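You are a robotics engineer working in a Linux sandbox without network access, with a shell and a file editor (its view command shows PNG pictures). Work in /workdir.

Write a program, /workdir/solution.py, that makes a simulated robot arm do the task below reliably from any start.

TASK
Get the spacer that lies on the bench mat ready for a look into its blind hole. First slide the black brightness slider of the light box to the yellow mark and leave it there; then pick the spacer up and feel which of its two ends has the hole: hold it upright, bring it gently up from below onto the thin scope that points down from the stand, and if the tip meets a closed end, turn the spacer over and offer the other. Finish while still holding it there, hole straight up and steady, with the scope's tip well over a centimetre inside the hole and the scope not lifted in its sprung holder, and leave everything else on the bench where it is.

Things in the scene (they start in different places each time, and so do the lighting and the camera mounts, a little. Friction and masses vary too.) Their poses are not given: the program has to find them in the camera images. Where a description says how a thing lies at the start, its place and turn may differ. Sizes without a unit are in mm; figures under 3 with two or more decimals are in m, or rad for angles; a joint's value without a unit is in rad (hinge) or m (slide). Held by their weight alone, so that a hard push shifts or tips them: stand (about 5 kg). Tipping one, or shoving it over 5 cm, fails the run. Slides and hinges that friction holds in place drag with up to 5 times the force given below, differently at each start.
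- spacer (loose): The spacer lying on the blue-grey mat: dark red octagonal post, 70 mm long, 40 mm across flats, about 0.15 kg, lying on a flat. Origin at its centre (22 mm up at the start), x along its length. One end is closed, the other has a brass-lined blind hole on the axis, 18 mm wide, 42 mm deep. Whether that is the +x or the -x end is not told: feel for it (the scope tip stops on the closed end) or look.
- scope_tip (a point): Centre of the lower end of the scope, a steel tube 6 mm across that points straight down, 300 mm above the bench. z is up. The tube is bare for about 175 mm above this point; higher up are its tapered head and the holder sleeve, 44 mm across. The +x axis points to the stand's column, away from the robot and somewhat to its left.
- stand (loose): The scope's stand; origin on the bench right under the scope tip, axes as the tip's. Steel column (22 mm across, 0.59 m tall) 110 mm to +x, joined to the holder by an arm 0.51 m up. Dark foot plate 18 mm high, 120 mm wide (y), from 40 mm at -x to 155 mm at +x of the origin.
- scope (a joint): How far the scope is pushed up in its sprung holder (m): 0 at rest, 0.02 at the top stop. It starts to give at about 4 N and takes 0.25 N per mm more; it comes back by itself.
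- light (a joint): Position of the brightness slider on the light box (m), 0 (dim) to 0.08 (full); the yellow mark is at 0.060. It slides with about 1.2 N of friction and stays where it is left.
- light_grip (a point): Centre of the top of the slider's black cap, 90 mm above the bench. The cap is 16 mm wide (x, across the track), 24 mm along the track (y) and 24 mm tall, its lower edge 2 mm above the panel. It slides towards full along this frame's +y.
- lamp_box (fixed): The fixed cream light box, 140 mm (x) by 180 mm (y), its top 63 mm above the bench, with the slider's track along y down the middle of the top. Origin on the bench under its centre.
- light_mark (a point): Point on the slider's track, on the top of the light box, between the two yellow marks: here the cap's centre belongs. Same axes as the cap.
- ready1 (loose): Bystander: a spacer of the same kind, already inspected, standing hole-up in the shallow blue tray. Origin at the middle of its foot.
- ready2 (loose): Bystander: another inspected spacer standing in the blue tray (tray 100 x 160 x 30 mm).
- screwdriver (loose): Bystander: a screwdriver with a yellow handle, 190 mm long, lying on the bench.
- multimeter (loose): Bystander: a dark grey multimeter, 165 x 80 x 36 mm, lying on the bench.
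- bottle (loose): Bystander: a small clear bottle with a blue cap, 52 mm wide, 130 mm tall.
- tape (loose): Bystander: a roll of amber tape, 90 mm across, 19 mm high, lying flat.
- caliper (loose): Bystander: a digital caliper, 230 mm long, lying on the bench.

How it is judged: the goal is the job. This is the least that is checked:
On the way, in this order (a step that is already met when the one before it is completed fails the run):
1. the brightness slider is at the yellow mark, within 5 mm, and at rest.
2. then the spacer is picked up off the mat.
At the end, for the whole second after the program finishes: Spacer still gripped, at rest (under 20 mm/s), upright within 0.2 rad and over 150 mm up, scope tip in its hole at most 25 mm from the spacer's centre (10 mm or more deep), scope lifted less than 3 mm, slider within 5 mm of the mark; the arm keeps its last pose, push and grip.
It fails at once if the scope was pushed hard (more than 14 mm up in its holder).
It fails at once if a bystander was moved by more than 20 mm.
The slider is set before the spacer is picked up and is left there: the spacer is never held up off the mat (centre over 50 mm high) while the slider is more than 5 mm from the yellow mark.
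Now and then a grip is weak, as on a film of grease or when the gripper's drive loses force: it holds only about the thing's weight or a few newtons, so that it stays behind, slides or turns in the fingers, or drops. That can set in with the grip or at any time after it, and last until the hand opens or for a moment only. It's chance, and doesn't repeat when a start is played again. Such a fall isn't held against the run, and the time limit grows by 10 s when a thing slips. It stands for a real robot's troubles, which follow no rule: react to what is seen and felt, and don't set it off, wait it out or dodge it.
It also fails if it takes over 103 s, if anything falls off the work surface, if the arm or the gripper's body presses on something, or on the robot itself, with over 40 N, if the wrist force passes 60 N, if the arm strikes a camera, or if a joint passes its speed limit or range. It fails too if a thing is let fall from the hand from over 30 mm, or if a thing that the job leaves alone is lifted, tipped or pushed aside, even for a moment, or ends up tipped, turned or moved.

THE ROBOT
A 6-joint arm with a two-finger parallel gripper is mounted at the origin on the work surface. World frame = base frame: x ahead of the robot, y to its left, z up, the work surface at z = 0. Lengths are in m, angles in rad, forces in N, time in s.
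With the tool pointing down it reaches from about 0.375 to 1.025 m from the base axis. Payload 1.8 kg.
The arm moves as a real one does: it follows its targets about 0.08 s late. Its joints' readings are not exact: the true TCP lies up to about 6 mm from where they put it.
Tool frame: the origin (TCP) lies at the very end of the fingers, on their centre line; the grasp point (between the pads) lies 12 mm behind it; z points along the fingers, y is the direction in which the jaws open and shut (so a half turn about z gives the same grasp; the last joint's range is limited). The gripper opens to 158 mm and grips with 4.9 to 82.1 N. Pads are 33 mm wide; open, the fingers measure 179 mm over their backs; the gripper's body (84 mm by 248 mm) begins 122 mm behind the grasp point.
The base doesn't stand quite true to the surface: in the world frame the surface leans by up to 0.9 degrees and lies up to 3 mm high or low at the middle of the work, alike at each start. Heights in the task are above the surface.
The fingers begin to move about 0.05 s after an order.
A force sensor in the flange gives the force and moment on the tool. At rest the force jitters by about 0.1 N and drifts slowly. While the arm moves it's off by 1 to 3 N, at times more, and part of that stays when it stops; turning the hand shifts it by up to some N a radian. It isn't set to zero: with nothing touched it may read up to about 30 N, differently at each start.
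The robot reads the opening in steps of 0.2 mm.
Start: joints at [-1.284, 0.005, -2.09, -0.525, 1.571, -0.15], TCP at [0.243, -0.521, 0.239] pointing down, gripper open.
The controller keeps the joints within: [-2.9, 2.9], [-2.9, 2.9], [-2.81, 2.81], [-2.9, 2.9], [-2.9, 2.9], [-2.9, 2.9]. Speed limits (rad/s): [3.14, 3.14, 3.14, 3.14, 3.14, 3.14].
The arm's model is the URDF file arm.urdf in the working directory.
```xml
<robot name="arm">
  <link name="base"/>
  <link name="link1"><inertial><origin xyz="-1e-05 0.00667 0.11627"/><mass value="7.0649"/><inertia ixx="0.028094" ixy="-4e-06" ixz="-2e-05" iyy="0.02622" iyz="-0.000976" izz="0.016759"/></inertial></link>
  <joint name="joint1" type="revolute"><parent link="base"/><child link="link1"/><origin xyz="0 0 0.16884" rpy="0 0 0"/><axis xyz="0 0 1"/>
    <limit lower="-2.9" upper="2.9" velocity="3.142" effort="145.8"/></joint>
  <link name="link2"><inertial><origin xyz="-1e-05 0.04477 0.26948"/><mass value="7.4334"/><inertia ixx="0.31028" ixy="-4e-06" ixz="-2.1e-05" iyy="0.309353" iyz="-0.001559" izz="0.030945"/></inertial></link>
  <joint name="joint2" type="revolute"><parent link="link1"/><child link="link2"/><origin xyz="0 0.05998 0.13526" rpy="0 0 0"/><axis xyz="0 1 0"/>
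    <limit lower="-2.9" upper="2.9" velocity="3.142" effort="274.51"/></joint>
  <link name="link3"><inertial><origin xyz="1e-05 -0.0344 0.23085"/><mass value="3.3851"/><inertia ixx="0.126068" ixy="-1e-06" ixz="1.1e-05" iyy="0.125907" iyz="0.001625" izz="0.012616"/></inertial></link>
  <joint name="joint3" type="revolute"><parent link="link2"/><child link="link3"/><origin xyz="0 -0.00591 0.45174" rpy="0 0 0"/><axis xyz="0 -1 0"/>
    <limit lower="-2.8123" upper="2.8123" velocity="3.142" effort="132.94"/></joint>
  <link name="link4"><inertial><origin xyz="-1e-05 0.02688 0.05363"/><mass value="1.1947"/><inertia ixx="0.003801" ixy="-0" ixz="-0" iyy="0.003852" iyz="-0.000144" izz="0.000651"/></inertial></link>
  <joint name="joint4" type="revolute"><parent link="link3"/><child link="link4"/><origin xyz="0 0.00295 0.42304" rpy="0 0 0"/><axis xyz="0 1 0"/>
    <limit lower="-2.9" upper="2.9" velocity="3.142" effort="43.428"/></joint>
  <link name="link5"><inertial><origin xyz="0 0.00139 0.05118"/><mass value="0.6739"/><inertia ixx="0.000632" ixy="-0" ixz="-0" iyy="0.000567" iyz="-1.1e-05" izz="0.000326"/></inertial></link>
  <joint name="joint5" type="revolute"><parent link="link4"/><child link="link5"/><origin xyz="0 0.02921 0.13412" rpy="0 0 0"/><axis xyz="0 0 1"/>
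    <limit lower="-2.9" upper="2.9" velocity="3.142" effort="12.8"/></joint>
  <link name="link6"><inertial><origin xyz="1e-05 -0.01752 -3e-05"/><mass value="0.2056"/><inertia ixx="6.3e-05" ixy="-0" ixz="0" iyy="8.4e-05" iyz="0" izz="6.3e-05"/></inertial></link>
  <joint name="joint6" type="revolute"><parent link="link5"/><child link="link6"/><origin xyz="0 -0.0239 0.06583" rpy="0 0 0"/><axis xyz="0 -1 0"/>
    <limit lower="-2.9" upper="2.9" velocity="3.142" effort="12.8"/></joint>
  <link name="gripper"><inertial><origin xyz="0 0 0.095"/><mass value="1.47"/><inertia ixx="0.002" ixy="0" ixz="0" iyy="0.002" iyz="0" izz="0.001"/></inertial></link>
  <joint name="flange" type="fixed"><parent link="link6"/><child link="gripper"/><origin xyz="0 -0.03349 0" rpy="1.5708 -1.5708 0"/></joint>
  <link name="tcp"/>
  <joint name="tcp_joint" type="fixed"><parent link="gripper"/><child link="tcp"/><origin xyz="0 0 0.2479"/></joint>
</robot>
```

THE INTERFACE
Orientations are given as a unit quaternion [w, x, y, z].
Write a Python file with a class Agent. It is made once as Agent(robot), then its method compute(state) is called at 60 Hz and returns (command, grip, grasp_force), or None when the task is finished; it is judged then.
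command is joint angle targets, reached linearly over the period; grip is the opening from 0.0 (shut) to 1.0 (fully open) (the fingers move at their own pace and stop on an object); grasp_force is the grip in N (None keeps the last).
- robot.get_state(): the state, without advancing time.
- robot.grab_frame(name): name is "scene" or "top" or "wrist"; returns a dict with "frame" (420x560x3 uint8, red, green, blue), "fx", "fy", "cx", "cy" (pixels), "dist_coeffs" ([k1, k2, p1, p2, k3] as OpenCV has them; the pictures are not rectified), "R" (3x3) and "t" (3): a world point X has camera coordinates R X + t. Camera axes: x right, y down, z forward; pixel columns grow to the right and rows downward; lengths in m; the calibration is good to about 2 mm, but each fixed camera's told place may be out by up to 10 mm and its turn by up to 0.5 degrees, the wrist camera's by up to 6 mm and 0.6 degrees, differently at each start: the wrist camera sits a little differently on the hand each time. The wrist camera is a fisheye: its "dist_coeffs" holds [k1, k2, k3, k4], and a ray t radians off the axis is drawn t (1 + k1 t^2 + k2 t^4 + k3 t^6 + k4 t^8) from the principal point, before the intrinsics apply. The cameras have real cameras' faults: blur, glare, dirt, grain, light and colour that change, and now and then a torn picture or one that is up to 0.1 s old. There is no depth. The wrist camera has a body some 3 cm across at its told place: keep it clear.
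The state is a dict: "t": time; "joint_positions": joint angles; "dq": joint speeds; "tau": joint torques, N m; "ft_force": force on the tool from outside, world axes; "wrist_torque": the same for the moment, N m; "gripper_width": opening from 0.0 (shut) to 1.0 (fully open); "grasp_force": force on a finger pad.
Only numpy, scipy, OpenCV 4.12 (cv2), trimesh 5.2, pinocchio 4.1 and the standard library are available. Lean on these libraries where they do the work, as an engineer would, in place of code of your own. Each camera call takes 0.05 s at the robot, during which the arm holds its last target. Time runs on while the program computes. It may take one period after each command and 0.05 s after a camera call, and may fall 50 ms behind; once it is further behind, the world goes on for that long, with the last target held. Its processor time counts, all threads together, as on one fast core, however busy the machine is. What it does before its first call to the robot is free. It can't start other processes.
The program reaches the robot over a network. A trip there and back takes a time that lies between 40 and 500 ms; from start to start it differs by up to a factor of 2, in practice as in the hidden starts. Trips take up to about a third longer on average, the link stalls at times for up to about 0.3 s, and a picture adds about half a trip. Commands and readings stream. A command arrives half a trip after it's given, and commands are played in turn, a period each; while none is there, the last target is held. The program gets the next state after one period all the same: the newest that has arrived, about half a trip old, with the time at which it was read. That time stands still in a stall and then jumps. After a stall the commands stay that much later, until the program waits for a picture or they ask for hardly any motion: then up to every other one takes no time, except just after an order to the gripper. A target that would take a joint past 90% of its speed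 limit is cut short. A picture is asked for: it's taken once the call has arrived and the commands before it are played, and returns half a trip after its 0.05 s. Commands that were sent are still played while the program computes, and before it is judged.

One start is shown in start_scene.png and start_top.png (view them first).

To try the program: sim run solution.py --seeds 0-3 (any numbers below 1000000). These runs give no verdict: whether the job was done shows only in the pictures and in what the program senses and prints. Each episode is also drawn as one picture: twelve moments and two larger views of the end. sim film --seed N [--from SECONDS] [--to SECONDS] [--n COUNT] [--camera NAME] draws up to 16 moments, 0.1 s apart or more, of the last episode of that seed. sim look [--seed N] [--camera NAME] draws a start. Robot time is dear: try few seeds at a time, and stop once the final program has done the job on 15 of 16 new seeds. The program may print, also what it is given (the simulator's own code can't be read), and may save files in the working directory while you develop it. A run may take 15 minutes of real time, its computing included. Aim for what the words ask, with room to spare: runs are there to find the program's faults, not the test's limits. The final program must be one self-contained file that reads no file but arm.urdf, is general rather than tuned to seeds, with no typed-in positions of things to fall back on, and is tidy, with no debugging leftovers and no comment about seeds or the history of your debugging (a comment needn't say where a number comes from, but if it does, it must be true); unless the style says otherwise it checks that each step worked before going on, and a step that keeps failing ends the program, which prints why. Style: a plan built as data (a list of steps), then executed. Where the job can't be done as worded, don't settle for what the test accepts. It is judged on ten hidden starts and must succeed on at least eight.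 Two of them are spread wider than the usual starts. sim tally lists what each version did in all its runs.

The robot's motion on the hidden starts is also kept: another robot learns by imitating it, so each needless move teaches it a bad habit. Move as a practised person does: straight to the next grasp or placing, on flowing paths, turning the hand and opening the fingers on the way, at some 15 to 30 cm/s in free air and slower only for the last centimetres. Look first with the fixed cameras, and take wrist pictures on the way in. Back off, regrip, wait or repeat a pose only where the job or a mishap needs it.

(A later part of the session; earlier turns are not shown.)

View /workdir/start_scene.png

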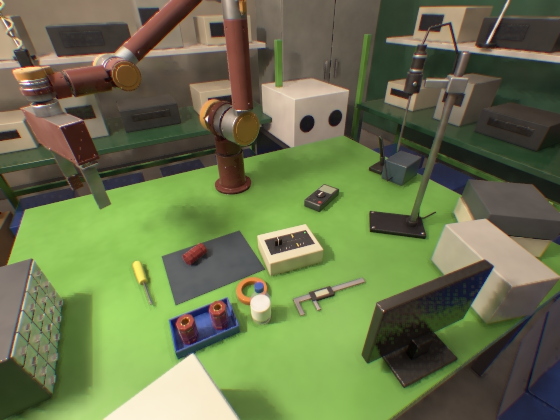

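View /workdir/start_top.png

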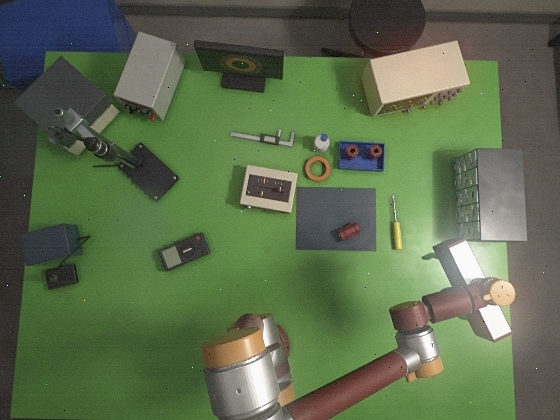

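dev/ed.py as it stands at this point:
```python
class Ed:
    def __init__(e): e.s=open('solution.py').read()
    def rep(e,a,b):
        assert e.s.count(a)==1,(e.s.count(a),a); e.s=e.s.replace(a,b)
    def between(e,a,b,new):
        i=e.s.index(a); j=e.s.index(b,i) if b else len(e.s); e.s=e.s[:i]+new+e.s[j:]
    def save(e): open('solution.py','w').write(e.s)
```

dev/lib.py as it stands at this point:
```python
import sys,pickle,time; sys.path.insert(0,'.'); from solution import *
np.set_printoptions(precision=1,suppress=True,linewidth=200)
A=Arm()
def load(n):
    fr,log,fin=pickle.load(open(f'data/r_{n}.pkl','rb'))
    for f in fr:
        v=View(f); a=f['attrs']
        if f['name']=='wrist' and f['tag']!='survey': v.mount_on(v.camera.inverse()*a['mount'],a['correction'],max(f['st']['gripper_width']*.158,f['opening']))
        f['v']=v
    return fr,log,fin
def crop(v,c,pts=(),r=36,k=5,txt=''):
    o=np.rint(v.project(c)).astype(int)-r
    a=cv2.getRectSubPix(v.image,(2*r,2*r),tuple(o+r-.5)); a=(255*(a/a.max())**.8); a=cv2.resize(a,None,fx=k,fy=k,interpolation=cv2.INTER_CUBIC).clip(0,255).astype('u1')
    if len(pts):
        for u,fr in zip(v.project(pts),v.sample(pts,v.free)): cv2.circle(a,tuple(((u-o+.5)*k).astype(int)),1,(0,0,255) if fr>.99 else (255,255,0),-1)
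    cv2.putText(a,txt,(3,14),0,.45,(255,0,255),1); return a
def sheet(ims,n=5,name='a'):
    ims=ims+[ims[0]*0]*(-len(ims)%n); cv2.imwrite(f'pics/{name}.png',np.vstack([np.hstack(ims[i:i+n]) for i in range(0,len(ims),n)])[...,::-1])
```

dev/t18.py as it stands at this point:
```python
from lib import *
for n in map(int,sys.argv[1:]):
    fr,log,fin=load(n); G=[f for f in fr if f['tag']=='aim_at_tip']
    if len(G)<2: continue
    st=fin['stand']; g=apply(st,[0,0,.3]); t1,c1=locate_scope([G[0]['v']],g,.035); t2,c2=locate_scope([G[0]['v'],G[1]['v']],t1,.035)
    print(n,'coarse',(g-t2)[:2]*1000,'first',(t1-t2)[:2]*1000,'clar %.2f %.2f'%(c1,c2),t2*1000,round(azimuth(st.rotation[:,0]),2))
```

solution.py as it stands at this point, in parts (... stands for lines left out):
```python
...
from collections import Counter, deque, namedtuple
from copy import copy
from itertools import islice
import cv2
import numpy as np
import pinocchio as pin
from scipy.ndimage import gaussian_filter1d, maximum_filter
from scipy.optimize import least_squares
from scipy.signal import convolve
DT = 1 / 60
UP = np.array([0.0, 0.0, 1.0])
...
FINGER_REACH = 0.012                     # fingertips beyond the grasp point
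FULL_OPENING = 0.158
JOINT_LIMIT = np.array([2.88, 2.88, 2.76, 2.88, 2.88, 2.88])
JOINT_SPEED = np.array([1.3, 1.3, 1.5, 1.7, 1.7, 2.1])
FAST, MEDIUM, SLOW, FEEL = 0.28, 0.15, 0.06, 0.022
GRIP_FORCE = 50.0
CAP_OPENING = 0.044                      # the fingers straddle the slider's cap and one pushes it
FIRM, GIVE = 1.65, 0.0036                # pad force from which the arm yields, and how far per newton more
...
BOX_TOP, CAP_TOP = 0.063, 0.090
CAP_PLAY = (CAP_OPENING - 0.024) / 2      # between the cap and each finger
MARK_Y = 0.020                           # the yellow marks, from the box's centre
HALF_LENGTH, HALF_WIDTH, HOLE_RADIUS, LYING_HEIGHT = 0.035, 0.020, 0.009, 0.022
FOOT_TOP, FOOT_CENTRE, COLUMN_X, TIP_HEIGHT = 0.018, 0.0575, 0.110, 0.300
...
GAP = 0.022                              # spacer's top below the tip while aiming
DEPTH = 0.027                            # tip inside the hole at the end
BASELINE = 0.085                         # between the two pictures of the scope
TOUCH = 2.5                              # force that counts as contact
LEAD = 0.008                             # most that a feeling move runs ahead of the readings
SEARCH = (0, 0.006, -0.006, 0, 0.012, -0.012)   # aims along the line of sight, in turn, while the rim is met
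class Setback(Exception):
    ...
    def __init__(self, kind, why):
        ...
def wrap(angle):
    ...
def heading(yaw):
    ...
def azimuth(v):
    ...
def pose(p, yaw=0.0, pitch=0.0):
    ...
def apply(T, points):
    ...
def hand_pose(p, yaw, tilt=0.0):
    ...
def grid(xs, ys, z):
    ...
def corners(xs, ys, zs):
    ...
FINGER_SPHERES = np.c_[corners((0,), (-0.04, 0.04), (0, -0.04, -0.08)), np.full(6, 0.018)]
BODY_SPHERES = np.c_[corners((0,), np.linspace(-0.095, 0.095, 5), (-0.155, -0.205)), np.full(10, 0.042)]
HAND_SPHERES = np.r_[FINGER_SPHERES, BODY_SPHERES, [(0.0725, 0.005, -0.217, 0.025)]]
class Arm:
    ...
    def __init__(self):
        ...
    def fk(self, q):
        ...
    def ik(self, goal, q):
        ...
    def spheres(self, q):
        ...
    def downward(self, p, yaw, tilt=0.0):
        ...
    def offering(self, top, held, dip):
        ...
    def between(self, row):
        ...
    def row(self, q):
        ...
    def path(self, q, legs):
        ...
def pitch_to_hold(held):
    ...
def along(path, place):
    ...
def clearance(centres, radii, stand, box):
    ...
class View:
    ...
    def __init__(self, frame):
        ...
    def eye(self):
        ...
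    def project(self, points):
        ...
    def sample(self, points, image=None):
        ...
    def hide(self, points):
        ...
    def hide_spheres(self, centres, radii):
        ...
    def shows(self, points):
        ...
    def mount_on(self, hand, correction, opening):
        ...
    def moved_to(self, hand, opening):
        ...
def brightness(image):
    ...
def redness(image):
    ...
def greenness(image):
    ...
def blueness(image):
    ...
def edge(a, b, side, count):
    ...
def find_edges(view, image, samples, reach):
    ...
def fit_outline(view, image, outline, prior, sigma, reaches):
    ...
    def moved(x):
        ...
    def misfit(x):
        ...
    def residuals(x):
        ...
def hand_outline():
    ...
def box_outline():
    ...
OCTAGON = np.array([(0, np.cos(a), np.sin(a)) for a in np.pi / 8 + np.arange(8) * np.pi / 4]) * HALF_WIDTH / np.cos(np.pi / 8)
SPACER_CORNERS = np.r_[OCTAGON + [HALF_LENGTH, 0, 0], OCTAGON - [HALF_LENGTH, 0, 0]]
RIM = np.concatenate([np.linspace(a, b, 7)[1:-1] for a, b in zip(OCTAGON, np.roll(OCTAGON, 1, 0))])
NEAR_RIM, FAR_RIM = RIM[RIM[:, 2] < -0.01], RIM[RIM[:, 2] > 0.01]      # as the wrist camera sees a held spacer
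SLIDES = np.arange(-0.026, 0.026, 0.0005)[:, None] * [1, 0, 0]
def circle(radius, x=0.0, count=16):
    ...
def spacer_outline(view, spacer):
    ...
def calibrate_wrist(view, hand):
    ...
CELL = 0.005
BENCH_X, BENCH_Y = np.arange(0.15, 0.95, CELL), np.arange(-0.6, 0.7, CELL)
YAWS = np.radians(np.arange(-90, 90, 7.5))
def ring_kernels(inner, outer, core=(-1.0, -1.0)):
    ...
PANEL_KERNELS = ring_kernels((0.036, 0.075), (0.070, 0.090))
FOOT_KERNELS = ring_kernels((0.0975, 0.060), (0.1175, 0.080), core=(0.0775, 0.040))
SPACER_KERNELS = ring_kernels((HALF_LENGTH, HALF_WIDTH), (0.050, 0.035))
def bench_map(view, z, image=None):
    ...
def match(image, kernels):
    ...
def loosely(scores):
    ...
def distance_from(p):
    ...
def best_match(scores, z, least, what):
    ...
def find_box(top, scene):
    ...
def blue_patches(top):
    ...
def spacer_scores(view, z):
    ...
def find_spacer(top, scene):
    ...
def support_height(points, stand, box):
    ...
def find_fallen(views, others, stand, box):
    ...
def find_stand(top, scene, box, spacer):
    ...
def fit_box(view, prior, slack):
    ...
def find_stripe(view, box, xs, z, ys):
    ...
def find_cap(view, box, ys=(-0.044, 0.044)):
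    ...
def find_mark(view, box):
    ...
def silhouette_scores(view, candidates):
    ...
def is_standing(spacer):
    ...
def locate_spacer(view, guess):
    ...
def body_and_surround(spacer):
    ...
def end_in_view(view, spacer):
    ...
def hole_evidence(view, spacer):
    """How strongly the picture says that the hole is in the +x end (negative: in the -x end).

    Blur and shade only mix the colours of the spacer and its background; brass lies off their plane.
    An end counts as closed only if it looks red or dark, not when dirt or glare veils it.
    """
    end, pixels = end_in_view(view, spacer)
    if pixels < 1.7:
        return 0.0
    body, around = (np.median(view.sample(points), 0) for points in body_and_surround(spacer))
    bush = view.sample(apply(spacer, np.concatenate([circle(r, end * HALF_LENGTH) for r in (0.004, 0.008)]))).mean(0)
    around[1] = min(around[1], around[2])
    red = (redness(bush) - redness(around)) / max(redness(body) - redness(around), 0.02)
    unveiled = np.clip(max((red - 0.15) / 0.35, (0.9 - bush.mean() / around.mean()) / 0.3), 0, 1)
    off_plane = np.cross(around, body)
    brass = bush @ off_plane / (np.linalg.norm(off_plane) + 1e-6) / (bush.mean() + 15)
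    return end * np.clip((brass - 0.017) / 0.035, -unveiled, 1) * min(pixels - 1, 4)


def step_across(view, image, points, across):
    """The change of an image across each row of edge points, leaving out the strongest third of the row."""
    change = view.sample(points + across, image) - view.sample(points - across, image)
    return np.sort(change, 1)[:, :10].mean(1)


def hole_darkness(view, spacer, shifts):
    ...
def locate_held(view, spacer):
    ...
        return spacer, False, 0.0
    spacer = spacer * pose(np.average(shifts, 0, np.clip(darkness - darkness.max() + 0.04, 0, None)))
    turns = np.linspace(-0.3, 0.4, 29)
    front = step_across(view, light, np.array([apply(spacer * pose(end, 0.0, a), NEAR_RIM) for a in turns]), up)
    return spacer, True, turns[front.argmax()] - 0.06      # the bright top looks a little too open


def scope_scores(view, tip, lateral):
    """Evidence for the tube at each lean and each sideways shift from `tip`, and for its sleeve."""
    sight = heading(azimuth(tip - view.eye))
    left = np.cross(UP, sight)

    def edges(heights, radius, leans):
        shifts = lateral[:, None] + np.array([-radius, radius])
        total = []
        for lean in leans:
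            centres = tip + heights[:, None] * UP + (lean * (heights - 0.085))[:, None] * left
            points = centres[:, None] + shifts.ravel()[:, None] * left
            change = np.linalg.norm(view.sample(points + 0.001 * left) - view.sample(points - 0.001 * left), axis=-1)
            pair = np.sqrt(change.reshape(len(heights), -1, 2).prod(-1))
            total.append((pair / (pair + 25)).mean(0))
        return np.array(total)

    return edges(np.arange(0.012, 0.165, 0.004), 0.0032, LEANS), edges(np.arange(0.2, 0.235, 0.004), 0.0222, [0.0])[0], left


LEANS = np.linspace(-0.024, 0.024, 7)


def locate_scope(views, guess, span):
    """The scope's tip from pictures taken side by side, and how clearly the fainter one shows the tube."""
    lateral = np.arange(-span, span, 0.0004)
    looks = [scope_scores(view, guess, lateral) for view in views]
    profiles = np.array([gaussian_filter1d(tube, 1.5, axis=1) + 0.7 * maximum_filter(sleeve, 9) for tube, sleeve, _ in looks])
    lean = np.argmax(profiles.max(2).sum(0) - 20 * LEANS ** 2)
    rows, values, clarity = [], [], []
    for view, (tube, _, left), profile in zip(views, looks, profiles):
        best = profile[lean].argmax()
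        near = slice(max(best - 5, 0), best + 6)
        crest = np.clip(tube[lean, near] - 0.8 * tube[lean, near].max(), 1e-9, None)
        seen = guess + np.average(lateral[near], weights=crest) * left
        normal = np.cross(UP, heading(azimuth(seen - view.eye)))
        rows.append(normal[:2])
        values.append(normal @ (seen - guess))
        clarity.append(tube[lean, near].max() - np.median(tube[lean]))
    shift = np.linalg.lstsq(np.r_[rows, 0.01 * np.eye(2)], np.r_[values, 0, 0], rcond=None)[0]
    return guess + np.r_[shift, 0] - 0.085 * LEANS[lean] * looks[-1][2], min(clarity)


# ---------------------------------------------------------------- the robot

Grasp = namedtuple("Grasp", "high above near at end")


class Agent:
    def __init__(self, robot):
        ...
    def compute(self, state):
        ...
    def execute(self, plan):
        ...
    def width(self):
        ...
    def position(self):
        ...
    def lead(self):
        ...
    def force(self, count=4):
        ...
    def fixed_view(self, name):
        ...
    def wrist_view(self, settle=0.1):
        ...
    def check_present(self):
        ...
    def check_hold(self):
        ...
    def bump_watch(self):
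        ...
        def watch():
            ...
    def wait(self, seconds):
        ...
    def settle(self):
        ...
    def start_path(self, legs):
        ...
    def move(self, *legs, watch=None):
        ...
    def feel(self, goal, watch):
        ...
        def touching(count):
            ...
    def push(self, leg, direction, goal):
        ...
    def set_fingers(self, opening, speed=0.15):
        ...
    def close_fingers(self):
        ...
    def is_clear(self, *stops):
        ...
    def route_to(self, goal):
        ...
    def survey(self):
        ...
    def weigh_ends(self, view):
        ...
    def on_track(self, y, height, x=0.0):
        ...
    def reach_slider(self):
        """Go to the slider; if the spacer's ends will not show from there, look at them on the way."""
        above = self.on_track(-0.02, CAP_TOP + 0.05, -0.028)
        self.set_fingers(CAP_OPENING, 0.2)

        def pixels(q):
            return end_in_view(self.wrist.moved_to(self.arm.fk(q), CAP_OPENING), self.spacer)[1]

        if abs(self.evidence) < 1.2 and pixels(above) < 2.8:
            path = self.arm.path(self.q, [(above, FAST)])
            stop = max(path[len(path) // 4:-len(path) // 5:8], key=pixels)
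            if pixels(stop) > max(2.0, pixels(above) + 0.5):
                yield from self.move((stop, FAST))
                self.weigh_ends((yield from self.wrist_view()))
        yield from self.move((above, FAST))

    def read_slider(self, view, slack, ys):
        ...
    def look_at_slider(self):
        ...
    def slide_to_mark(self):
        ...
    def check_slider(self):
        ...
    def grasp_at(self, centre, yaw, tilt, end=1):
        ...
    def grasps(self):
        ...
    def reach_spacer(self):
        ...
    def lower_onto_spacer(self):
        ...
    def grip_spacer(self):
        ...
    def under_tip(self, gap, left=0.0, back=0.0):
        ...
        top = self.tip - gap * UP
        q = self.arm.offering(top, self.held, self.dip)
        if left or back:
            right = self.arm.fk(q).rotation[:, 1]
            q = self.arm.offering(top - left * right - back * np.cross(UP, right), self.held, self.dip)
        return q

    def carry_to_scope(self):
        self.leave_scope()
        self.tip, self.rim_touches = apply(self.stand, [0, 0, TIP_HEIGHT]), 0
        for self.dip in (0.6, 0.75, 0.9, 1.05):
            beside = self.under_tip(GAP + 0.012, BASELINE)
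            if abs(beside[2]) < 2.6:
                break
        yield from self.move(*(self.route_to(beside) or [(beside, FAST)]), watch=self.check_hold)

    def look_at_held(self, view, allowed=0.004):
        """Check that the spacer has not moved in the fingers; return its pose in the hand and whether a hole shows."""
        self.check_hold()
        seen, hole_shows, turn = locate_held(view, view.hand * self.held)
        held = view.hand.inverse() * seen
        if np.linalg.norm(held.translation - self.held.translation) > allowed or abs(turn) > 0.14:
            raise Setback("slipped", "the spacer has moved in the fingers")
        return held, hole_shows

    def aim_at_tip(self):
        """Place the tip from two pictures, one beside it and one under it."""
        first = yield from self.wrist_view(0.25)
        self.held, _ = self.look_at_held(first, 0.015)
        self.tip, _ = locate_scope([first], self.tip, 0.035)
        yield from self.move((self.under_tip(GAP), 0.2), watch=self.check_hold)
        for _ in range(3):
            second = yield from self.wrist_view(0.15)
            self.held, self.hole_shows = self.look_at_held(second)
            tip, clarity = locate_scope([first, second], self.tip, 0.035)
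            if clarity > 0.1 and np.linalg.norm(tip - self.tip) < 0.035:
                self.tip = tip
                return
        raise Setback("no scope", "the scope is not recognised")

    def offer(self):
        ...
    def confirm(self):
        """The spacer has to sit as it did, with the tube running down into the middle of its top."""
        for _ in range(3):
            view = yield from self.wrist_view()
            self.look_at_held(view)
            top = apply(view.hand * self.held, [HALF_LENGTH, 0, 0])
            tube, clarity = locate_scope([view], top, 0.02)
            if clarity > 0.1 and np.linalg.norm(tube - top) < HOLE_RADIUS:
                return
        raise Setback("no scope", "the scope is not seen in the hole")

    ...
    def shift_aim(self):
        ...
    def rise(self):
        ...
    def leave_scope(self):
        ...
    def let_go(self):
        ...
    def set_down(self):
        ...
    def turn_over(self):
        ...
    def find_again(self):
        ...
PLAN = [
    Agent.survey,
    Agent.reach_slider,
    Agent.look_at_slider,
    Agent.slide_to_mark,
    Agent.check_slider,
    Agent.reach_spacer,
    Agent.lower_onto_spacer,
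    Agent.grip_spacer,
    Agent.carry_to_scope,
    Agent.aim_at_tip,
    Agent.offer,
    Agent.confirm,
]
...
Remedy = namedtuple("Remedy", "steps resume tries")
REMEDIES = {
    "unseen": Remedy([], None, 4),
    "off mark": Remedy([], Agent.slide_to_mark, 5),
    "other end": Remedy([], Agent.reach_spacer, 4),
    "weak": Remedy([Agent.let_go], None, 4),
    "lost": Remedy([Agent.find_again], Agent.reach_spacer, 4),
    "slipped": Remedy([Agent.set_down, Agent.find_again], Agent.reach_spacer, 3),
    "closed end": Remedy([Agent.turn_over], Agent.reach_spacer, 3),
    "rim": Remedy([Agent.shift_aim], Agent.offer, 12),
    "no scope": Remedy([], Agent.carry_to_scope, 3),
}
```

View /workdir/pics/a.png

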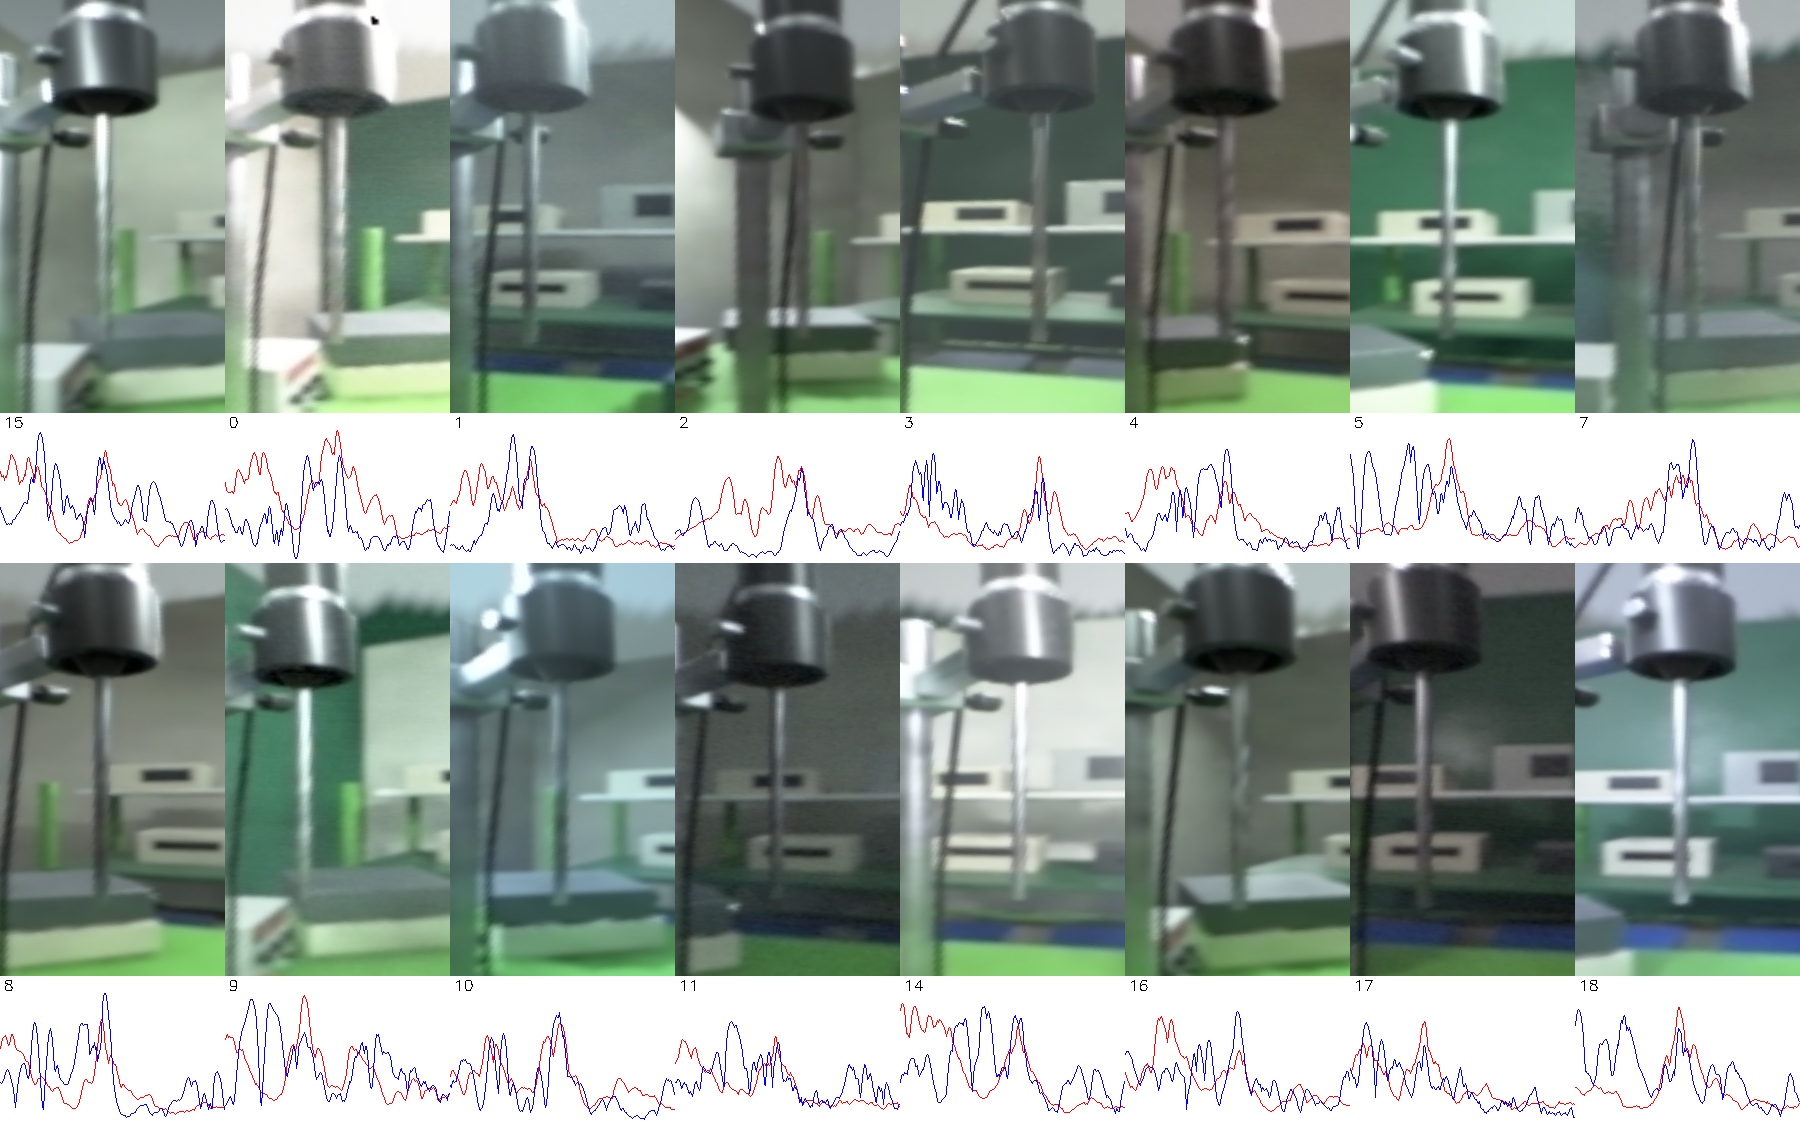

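```bash
cd /workdir; cat > dev/p9.py <<'E'
from ed import Ed
e=Ed()
e.between("def scope_scores","# ---------------------------------------------------------------- the robot",'''LEANS = np.linspace(-0.024, 0.024, 7)    # of the tube, as seen
TUBE_MIDDLE = 0.085                      # above the tip


def edge_strength(view, points, across):
    change = np.linalg.norm(view.sample(points + across) - view.sample(points - across), axis=-1)
    return change / (change + 25)


def scope_profiles(view, tip, lateral):
    """Evidence at sideways shifts from `tip`: for the tube at each lean, and for a whole scope; also the way left."""
    sight = heading(azimuth(tip - view.eye))
    left = np.cross(UP, sight)
    shifts = lateral[:, None, None] * left

    def rod(heights, radius, lean=0.0):
        centres = tip + heights[:, None] * UP + lean * (heights[:, None] - TUBE_MIDDLE) * left + shifts
        a, b = (edge_strength(view, centres + side * radius * left, 0.001 * left) for side in (-1, 1))
        return np.sqrt(a * b).mean(1)

    def sleeve_rim(height):
        turns = np.r_[np.linspace(-1.3, -0.35, 6), np.linspace(0.35, 1.3, 6)][:, None]
        outward = np.cos(turns) * sight + np.sin(turns) * left
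        strength = edge_strength(view, tip + height * UP + 0.022 * outward + shifts, 0.002 * outward)
        return np.sort(strength, 1)[:, :9].mean(1)

    tube = gaussian_filter1d([rod(np.arange(0.012, 0.165, 0.004), 0.0032, lean) for lean in LEANS], 1.5, axis=1)
    sleeve = 0.5 * rod(np.arange(0.202, 0.228, 0.004), 0.0222) + np.max([sleeve_rim(h) for h in np.arange(0.176, 0.203, 0.002)], 0)
    below_tip = rod(np.arange(-0.06, -0.015, 0.005), 0.0032) * (view.sample(tip - 0.04 * UP + shifts, view.free)[:, 0] > 0.5)
    return tube, tube + maximum_filter(sleeve, 7) - 0.5 * gaussian_filter1d(below_tip, 3) * looks_past(view, tip), left


def looks_past(view, tip):
    """Whether the held spacer leaves the view under the tip open."""
    return abs(apply(view.hand.inverse(), tip)[1]) > 0.06


def locate_scope(views, guess, span):
    """The scope's tip from pictures taken side by side, and how clearly the faintest of them shows the tube."""
    lateral = np.arange(-span, span, 0.0004)
    looks = [scope_profiles(view, guess, lateral) for view in views]
    places = grid(*[np.arange(-span, span, 0.0007)] * 2, 0.0).reshape(-1, 3)
    score = -100 * np.sum(places ** 2, 1) - 20 * LEANS[:, None] ** 2
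    columns = []
    for view, (_, whole, left) in zip(views, looks):
        distance = np.linalg.norm((guess - view.eye)[:2])
        shift = places @ left * distance / (distance + places @ np.cross(left, UP))
        columns.append(np.clip(np.searchsorted(lateral, shift), 5, len(lateral) - 6))
        score = score + whole[:, columns[-1]]
    lean, place = np.unravel_index(score.argmax(), score.shape)

    rows, values, clarity = [], [], []
    for view, (tube, _, left), column in zip(views, looks, columns):
        near = slice(column[place] - 5, column[place] + 6)
        crest = np.clip(tube[lean, near] - 0.8 * tube[lean, near].max(), 1e-9, None)
        seen = np.average(lateral[near], weights=crest) * left
        normal = np.cross(UP, heading(azimuth(guess + seen - view.eye)))
        rows.append(normal[:2])
        values.append(normal @ seen)
        clarity.append(tube[lean, near].max() - np.percentile(tube[lean], 25))
    shift = np.linalg.lstsq(np.r_[rows, 0.01 * np.eye(2)], np.r_[values, 0, 0], rcond=None)[0]
    return guess + np.r_[shift, 0] - TUBE_MIDDLE * LEANS[lean] * looks[-1][2], min(clarity)


''')
e.between("    below_tip = rod","def locate_scope",'''    whole = tube + maximum_filter(sleeve, 7)
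    if abs(apply(view.hand.inverse(), tip)[1]) > 0.06:      # unlike the column and its cable, the tube ends
        whole -= 0.5 * gaussian_filter1d(rod(np.arange(-0.06, -0.015, 0.005), 0.0032), 3)
    return tube, whole, left


''')
e.between("    def carry_to_scope","    def look_at_held",'''    def carry_to_scope(self):
        """Stop beside the tip, with the hand turned so that the column is not behind the tube."""
        self.leave_scope()
        self.tip, self.rim_touches = apply(self.stand, [0, 0, TIP_HEIGHT]), 0
        for self.dip in (0.6, 0.75, 0.9, 1.05):
            beside = self.under_tip(GAP + 0.012, BASELINE)
            sight = self.tip - (self.arm.fk(beside) * self.mount.inverse()).translation
            if abs(beside[2]) < 2.6 and azimuth(sight) - azimuth(self.stand.rotation[:, 0]) > 0.6:
                break
        yield from self.move(*(self.route_to(beside) or [(beside, FAST)]), watch=self.check_hold)

''')
e.rep("        self.tip, _ = locate_scope([first], self.tip, 0.035)","        guess = self.tip\n        self.tip, _ = locate_scope([first], guess, 0.045)")
e.rep("""locate_scope([first, second], self.tip, 0.035)
            if clarity > 0.1 and np.linalg.norm(tip - self.tip) < 0.035:""","""locate_scope([first, second], guess, 0.045)
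            if clarity > 0.08 and np.linalg.norm(tip - guess) < 0.05:""")
e.rep("if clarity > 0.1 and np.linalg.norm(tube","if clarity > 0.08 and np.linalg.norm(tube")
e.between("    bush = view.sample(apply(spacer, np.concatenate([circle(r, end","def step_across",'''    bush = view.sample(apply(spacer, np.concatenate([circle(r, end * HALF_LENGTH) for r in (0.004, 0.008)]))).mean(0)
    sideways = np.cross([1, 0, 0], apply(spacer.inverse(), view.eye))
    flanks = np.outer([-0.019, -0.016, 0.016, 0.019], sideways / np.linalg.norm(sideways)) + [end * HALF_LENGTH, 0, 0]
    flanks = view.sample(apply(spacer, flanks)).mean(0)
    around[1] = min(around[1], around[2])
    off_plane = np.cross(around, body)
    brass, stray = (colour @ off_plane / (np.linalg.norm(off_plane) + 1e-6) / (colour.mean() + 15) for colour in (bush, flanks))
    red = (redness(bush) - redness(around)) / max(redness(body) - redness(around), 0.02)
    unveiled = np.clip(max((red - 0.15) / 0.35, (0.9 - bush.mean() / around.mean()) / 0.3), 0, 1)
    return end * np.clip((brass - max(stray, 0) - 0.014) / 0.03, -unveiled, 1) * min(pixels - 1.3, 3.7)


''')
e.rep("abs(self.evidence) < 1.2","abs(self.evidence) < 0.9")
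e.save()
E
python3 dev/p9.py
cat > dev/t18.py <<'E'
from lib import *
rng=np.random.default_rng(0)
for n in map(int,sys.argv[1:]):
    fr,log,fin=load(n); G=[f for f in fr if f['tag']=='aim_at_tip']
    if len(G)<2: continue
    V=[G[0]['v'],G[1]['v']]; g=apply(fin['stand'],[0,0,.3]); t0=time.time(); t2,c2=locate_scope(V,g,.045); dt=time.time()-t0
    E=[];E1=[]
    for a in np.arange(8)*np.pi/4:
        g2=t2+.025*heading(a); E.append(np.linalg.norm(locate_scope(V,g2,.045)[0]-t2)); l=np.cross(UP,heading(azimuth(t2-V[0].eye))); E1.append(abs((locate_scope(V[:1],g2,.045)[0]-t2)@l))
    l=-V[1].hand.rotation[:,1]; d=t2-fin['tip']
    print(n,'vs old fwd %.1f left %.1f'%(1000*d@np.cross(l,UP),1000*d@l),'clar %.2f'%c2,np.array(E)*1000,np.array(E1)*1000,round(dt,3))
E
python3 dev/t18.py `seq 0 18`
```

```text
0 vs old fwd 0.4 left 0.0 clar 0.46 [0.7 0.1 0.  0.8 0.1 1.9 0.7 0. ] [0.7 0.  0.  0.1 0.  2.2 0.3 0. ] 0.046
1 vs old fwd -0.1 left -0.1 clar 0.32 [0.2 0.5 0.4 0.1 0.1 0.2 0.5 0.5] [0.7 0.8 0.9 0.1 0.1 0.1 0.1 0.1] 0.045
2 vs old fwd 0.2 left 0.1 clar 0.33 [0.6 0.8 0.6 0.3 0.8 1.2 1.1 0. ] [0.4 0.5 0.4 0.9 0.9 1.2 1.1 0.8] 0.044
3 vs old fwd 0.1 left -0.0 clar 0.43 [0.  0.1 0.3 0.2 0.4 0.8 0.2 0.2] [0.7 0.1 0.  0.1 0.6 0.1 0.6 0.7] 0.046
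4 vs old fwd -0.1 left -0.0 clar 0.30 [0.  0.1 0.1 0.2 0.1 0.7 0.7 0. ] [0.6 0.6 0.6 0.7 0.1 0.2 0.2 0.1] 0.044
5 vs old fwd -0.2 left -0.5 clar 0.42 [0.1 0.5 1.2 0.5 0.2 0.1 0.7 0.6] [0.7 0.7 0.8 0.7 0.5 0.4 0.4 0.4] 0.044
7 vs old fwd -0.3 left 0.0 clar 0.32 [0.4 0.3 0.7 0.1 1.1 3.7 4.4 0.5] [0.6 0.8 0.8 0.6 0.4 4.6 4.6 0.5] 0.045
8 vs old fwd -0.2 left -0.2 clar 0.42 [0.1 0.3 0.3 0.1 0.1 0.2 0.3 0.1] [0.  0.2 0.2 0.1 0.1 0.6 0.6 0.7] 0.045
9 vs old fwd 0.1 left -0.0 clar 0.46 [0.1 0.1 0.1 0.  0.  0.  0.  0. ] [0.1 0.1 0.1 0.  0.  0.  0.  0. ] 0.045
10 vs old fwd -2.3 left 0.6 clar 0.38 [0.2 0.5 0.9 0.4 0.2 0.1 0.2 0.2] [0.9 0.2 0.8 0.4 0.1 0.1 0.1 0. ] 0.045
11 vs old fwd 5.4 left -8.3 clar 0.26 [0.1 0.9 0.2 0.6 1.  0.2 0.2 0.9] [0.1 0.1 0.2 0.  0.1 0.1 0.1 0. ] 0.046
12 vs old fwd 0.2 left 0.1 clar 0.30 [1.1 1.3 1.4 1.6 1.4 1.  0.9 0.9] [0.8 1.  1.  0.9 0.7 0.6 0.6 0.6] 0.045
13 vs old fwd -0.1 left 0.1 clar 0.38 [0.2 0.5 0.4 0.5 0.1 0.2 0.1 0.2] [0.1 0.3 0.3 0.1 0.  0.1 0.1 0. ] 0.046
14 vs old fwd -0.1 left 0.1 clar 0.40 [0.  0.6 0.8 0.9 0.4 0.  0.1 0.1] [0.  0.  0.  0.1 0.  0.  0.  0. ] 0.045
15 vs old fwd 0.2 left -0.2 clar 0.44 [0.6 0.1 0.2 0.1 0.1 0.8 0.8 0.7] [0.  0.1 0.1 0.  0.  0.1 0.9 0. ] 0.044
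16 vs old fwd -2.1 left 0.1 clar 0.26 [0.  0.1 0.1 0.1 0.6 0.3 0.2 0.1] [0.  0.  0.  0.  0.1 0.4 0.1 0.1] 0.045
17 vs old fwd -0.0 left -0.8 clar 0.41 [0.1 0.  0.8 0.8 0.  0.3 0.2 0.1] [0.7 1.3 0.6 0.7 0.  0.1 0.8 0.7] 0.045
18 vs old fwd 0.3 left -0.7 clar 0.51 [0.2 0.7 0.7 0.7 0.7 0.2 0.2 0.2] [0.7 0.8 0.8 0.7 0.7 0.8 0.8 0.8] 0.046
```

```bash
cd /workdir; cat > dev/sweep.py <<'E'
from lib import *
import solution as S
from collections import Counter
fr,log,fin=load(14); rng=np.random.default_rng(int(sys.argv[2])); mode=sys.argv[1]
class R:
    def get_state(s): return dict(log[0][0])
C=Counter(); W=[]
def drive(a,g,tag,st):
    t0=time.time(); qs=[a.q]; first=None
    for _ in g:
        if first is None: first=time.time()-t0
        qs.append(a.q); a.state['joint_positions']=a.q
    qs=np.array(qs); cl=min(clearance(*a.arm.spheres(q),a.stand,a.box) for q in qs[::5])
    st[tag]=(first or 0,len(qs)/60,cl,np.abs(np.diff(qs,axis=0)).max()*60,np.abs(qs).max(0))
for i in range(120):
    a=Agent(R()); a.mount=fin['mount']; a.state.update(gripper_width=.253,grasp_force=50); st={}
    while 1:
        a.box=pose([rng.uniform(.42,.66),rng.uniform(-.05,.12),0],rng.uniform(-.6,.6)); a.stand=pose([rng.uniform(.41,.68),rng.uniform(.15,.41),0],rng.uniform(.25,1.05))
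        if np.linalg.norm(a.box.translation-a.stand.translation)>.21 and np.linalg.norm(a.box.translation-apply(a.stand,[.1,0,0]))>.22: break
    a.home=a.spacer=pose([rng.uniform(.36,.53),rng.uniform(-.35,-.18),.022],rng.uniform(-np.pi,np.pi)); a.evidence=1
    tag='slider'
    try:
        if mode=='norm':
            drive(a,a.move((a.on_track(-.02,.14,-.028),FAST)),'slider',st); drive(a,a.move((a.on_track(-.02,.09),FAST),(a.on_track(.03,.09),FAST)),'push',st); a.via=[(a.on_track(.03,.145),MEDIUM)]
        else:
            a.held=pose([0,0,0],0,.35); a.tip=apply(a.stand,[0,0,.3]); a.dip=.9; a.q=a.under_tip(.045,.03,.05)
            p=a.stand.translation+np.r_[rng.normal(0,.07,2),0]; z=support_height(p,a.stand,a.box)
            a.spacer=pose(p+(z+.022)*UP,rng.uniform(-3.14,3.14)) if mode=='fall' else pose(p+(z+.035)*UP,0,rng.choice([-1,1])*np.pi/2)
        tag='reach'; drive(a,a.reach_spacer(),tag,st)
        t0=time.time(); o=list(islice(a.grasps(),5)); st['opt']=(time.time()-t0,0,1,0,np.zeros(6)); g=next((g for g in o if g.end==o[0].end and np.abs(g.above-a.q).max()<1),None)
        if g is None: C['regrasp']+=1; continue
        held=a.arm.fk(g.at).inverse()*a.spacer*pose([0,0,0],0 if g.end>0 else np.pi); a.held=pose(held.translation*[1,0,1],0,pitch_to_hold(held)); a.q=a.state['joint_positions']=g.at; a.via=[(g.high,.2)]
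        C['lean %.2f end %d'%(pitch_to_hold(held),g.end)]+=1
        if g.end>0:
            tag='carry'; drive(a,a.carry_to_scope(),tag,st); C['dip %.2f'%a.dip]+=1
            tag='offer'; drive(a,a.move((a.under_tip(.022),.2),(a.under_tip(-.027),.1)),tag,st)
        a.forces.append(np.zeros(3)); tag='down'; drive(a,a.set_down(),tag,st)
    except Setback as e: C[tag+str(e)]+=1; print(tag,e,a.spacer.translation*1000,round(azimuth(a.spacer.rotation[:,0]),2),a.stand.translation*1000,round(azimuth(a.stand.rotation[:,0]),2))
    W.append(st)
print(sorted(C.items()))
for k in('slider','push','reach','opt','carry','offer','down'):
    X=[w[k] for w in W if k in w]
    if X: print(k,'cpu med %.2f max %.2f'%(np.median([x[0] for x in X]),max(x[0] for x in X)),'T max %.1f'%max(x[1] for x in X),'clear',np.sort([x[2] for x in X])[:5]*1000,'speed %.1f'%max(x[3] for x in X),np.max([x[4] for x in X],0).round(2).tolist())
E
for m in norm fall stand; do python3 dev/sweep.py $m 0 > /tmp/$m.txt 2>&1 & done; wait; tail -n 22 /tmp/norm.txt /tmp/fall.txt /tmp/stand.txt
```

```text
==> /tmp/norm.txt <==

==> /tmp/fall.txt <==

==> /tmp/stand.txt <==
bash:  2571 Killed                     python3 dev/sweep.py $m 0 > /tmp/$m.txt 2>&1
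bash:  2572 Killed                     python3 dev/sweep.py $m 0 > /tmp/$m.txt 2>&1
```

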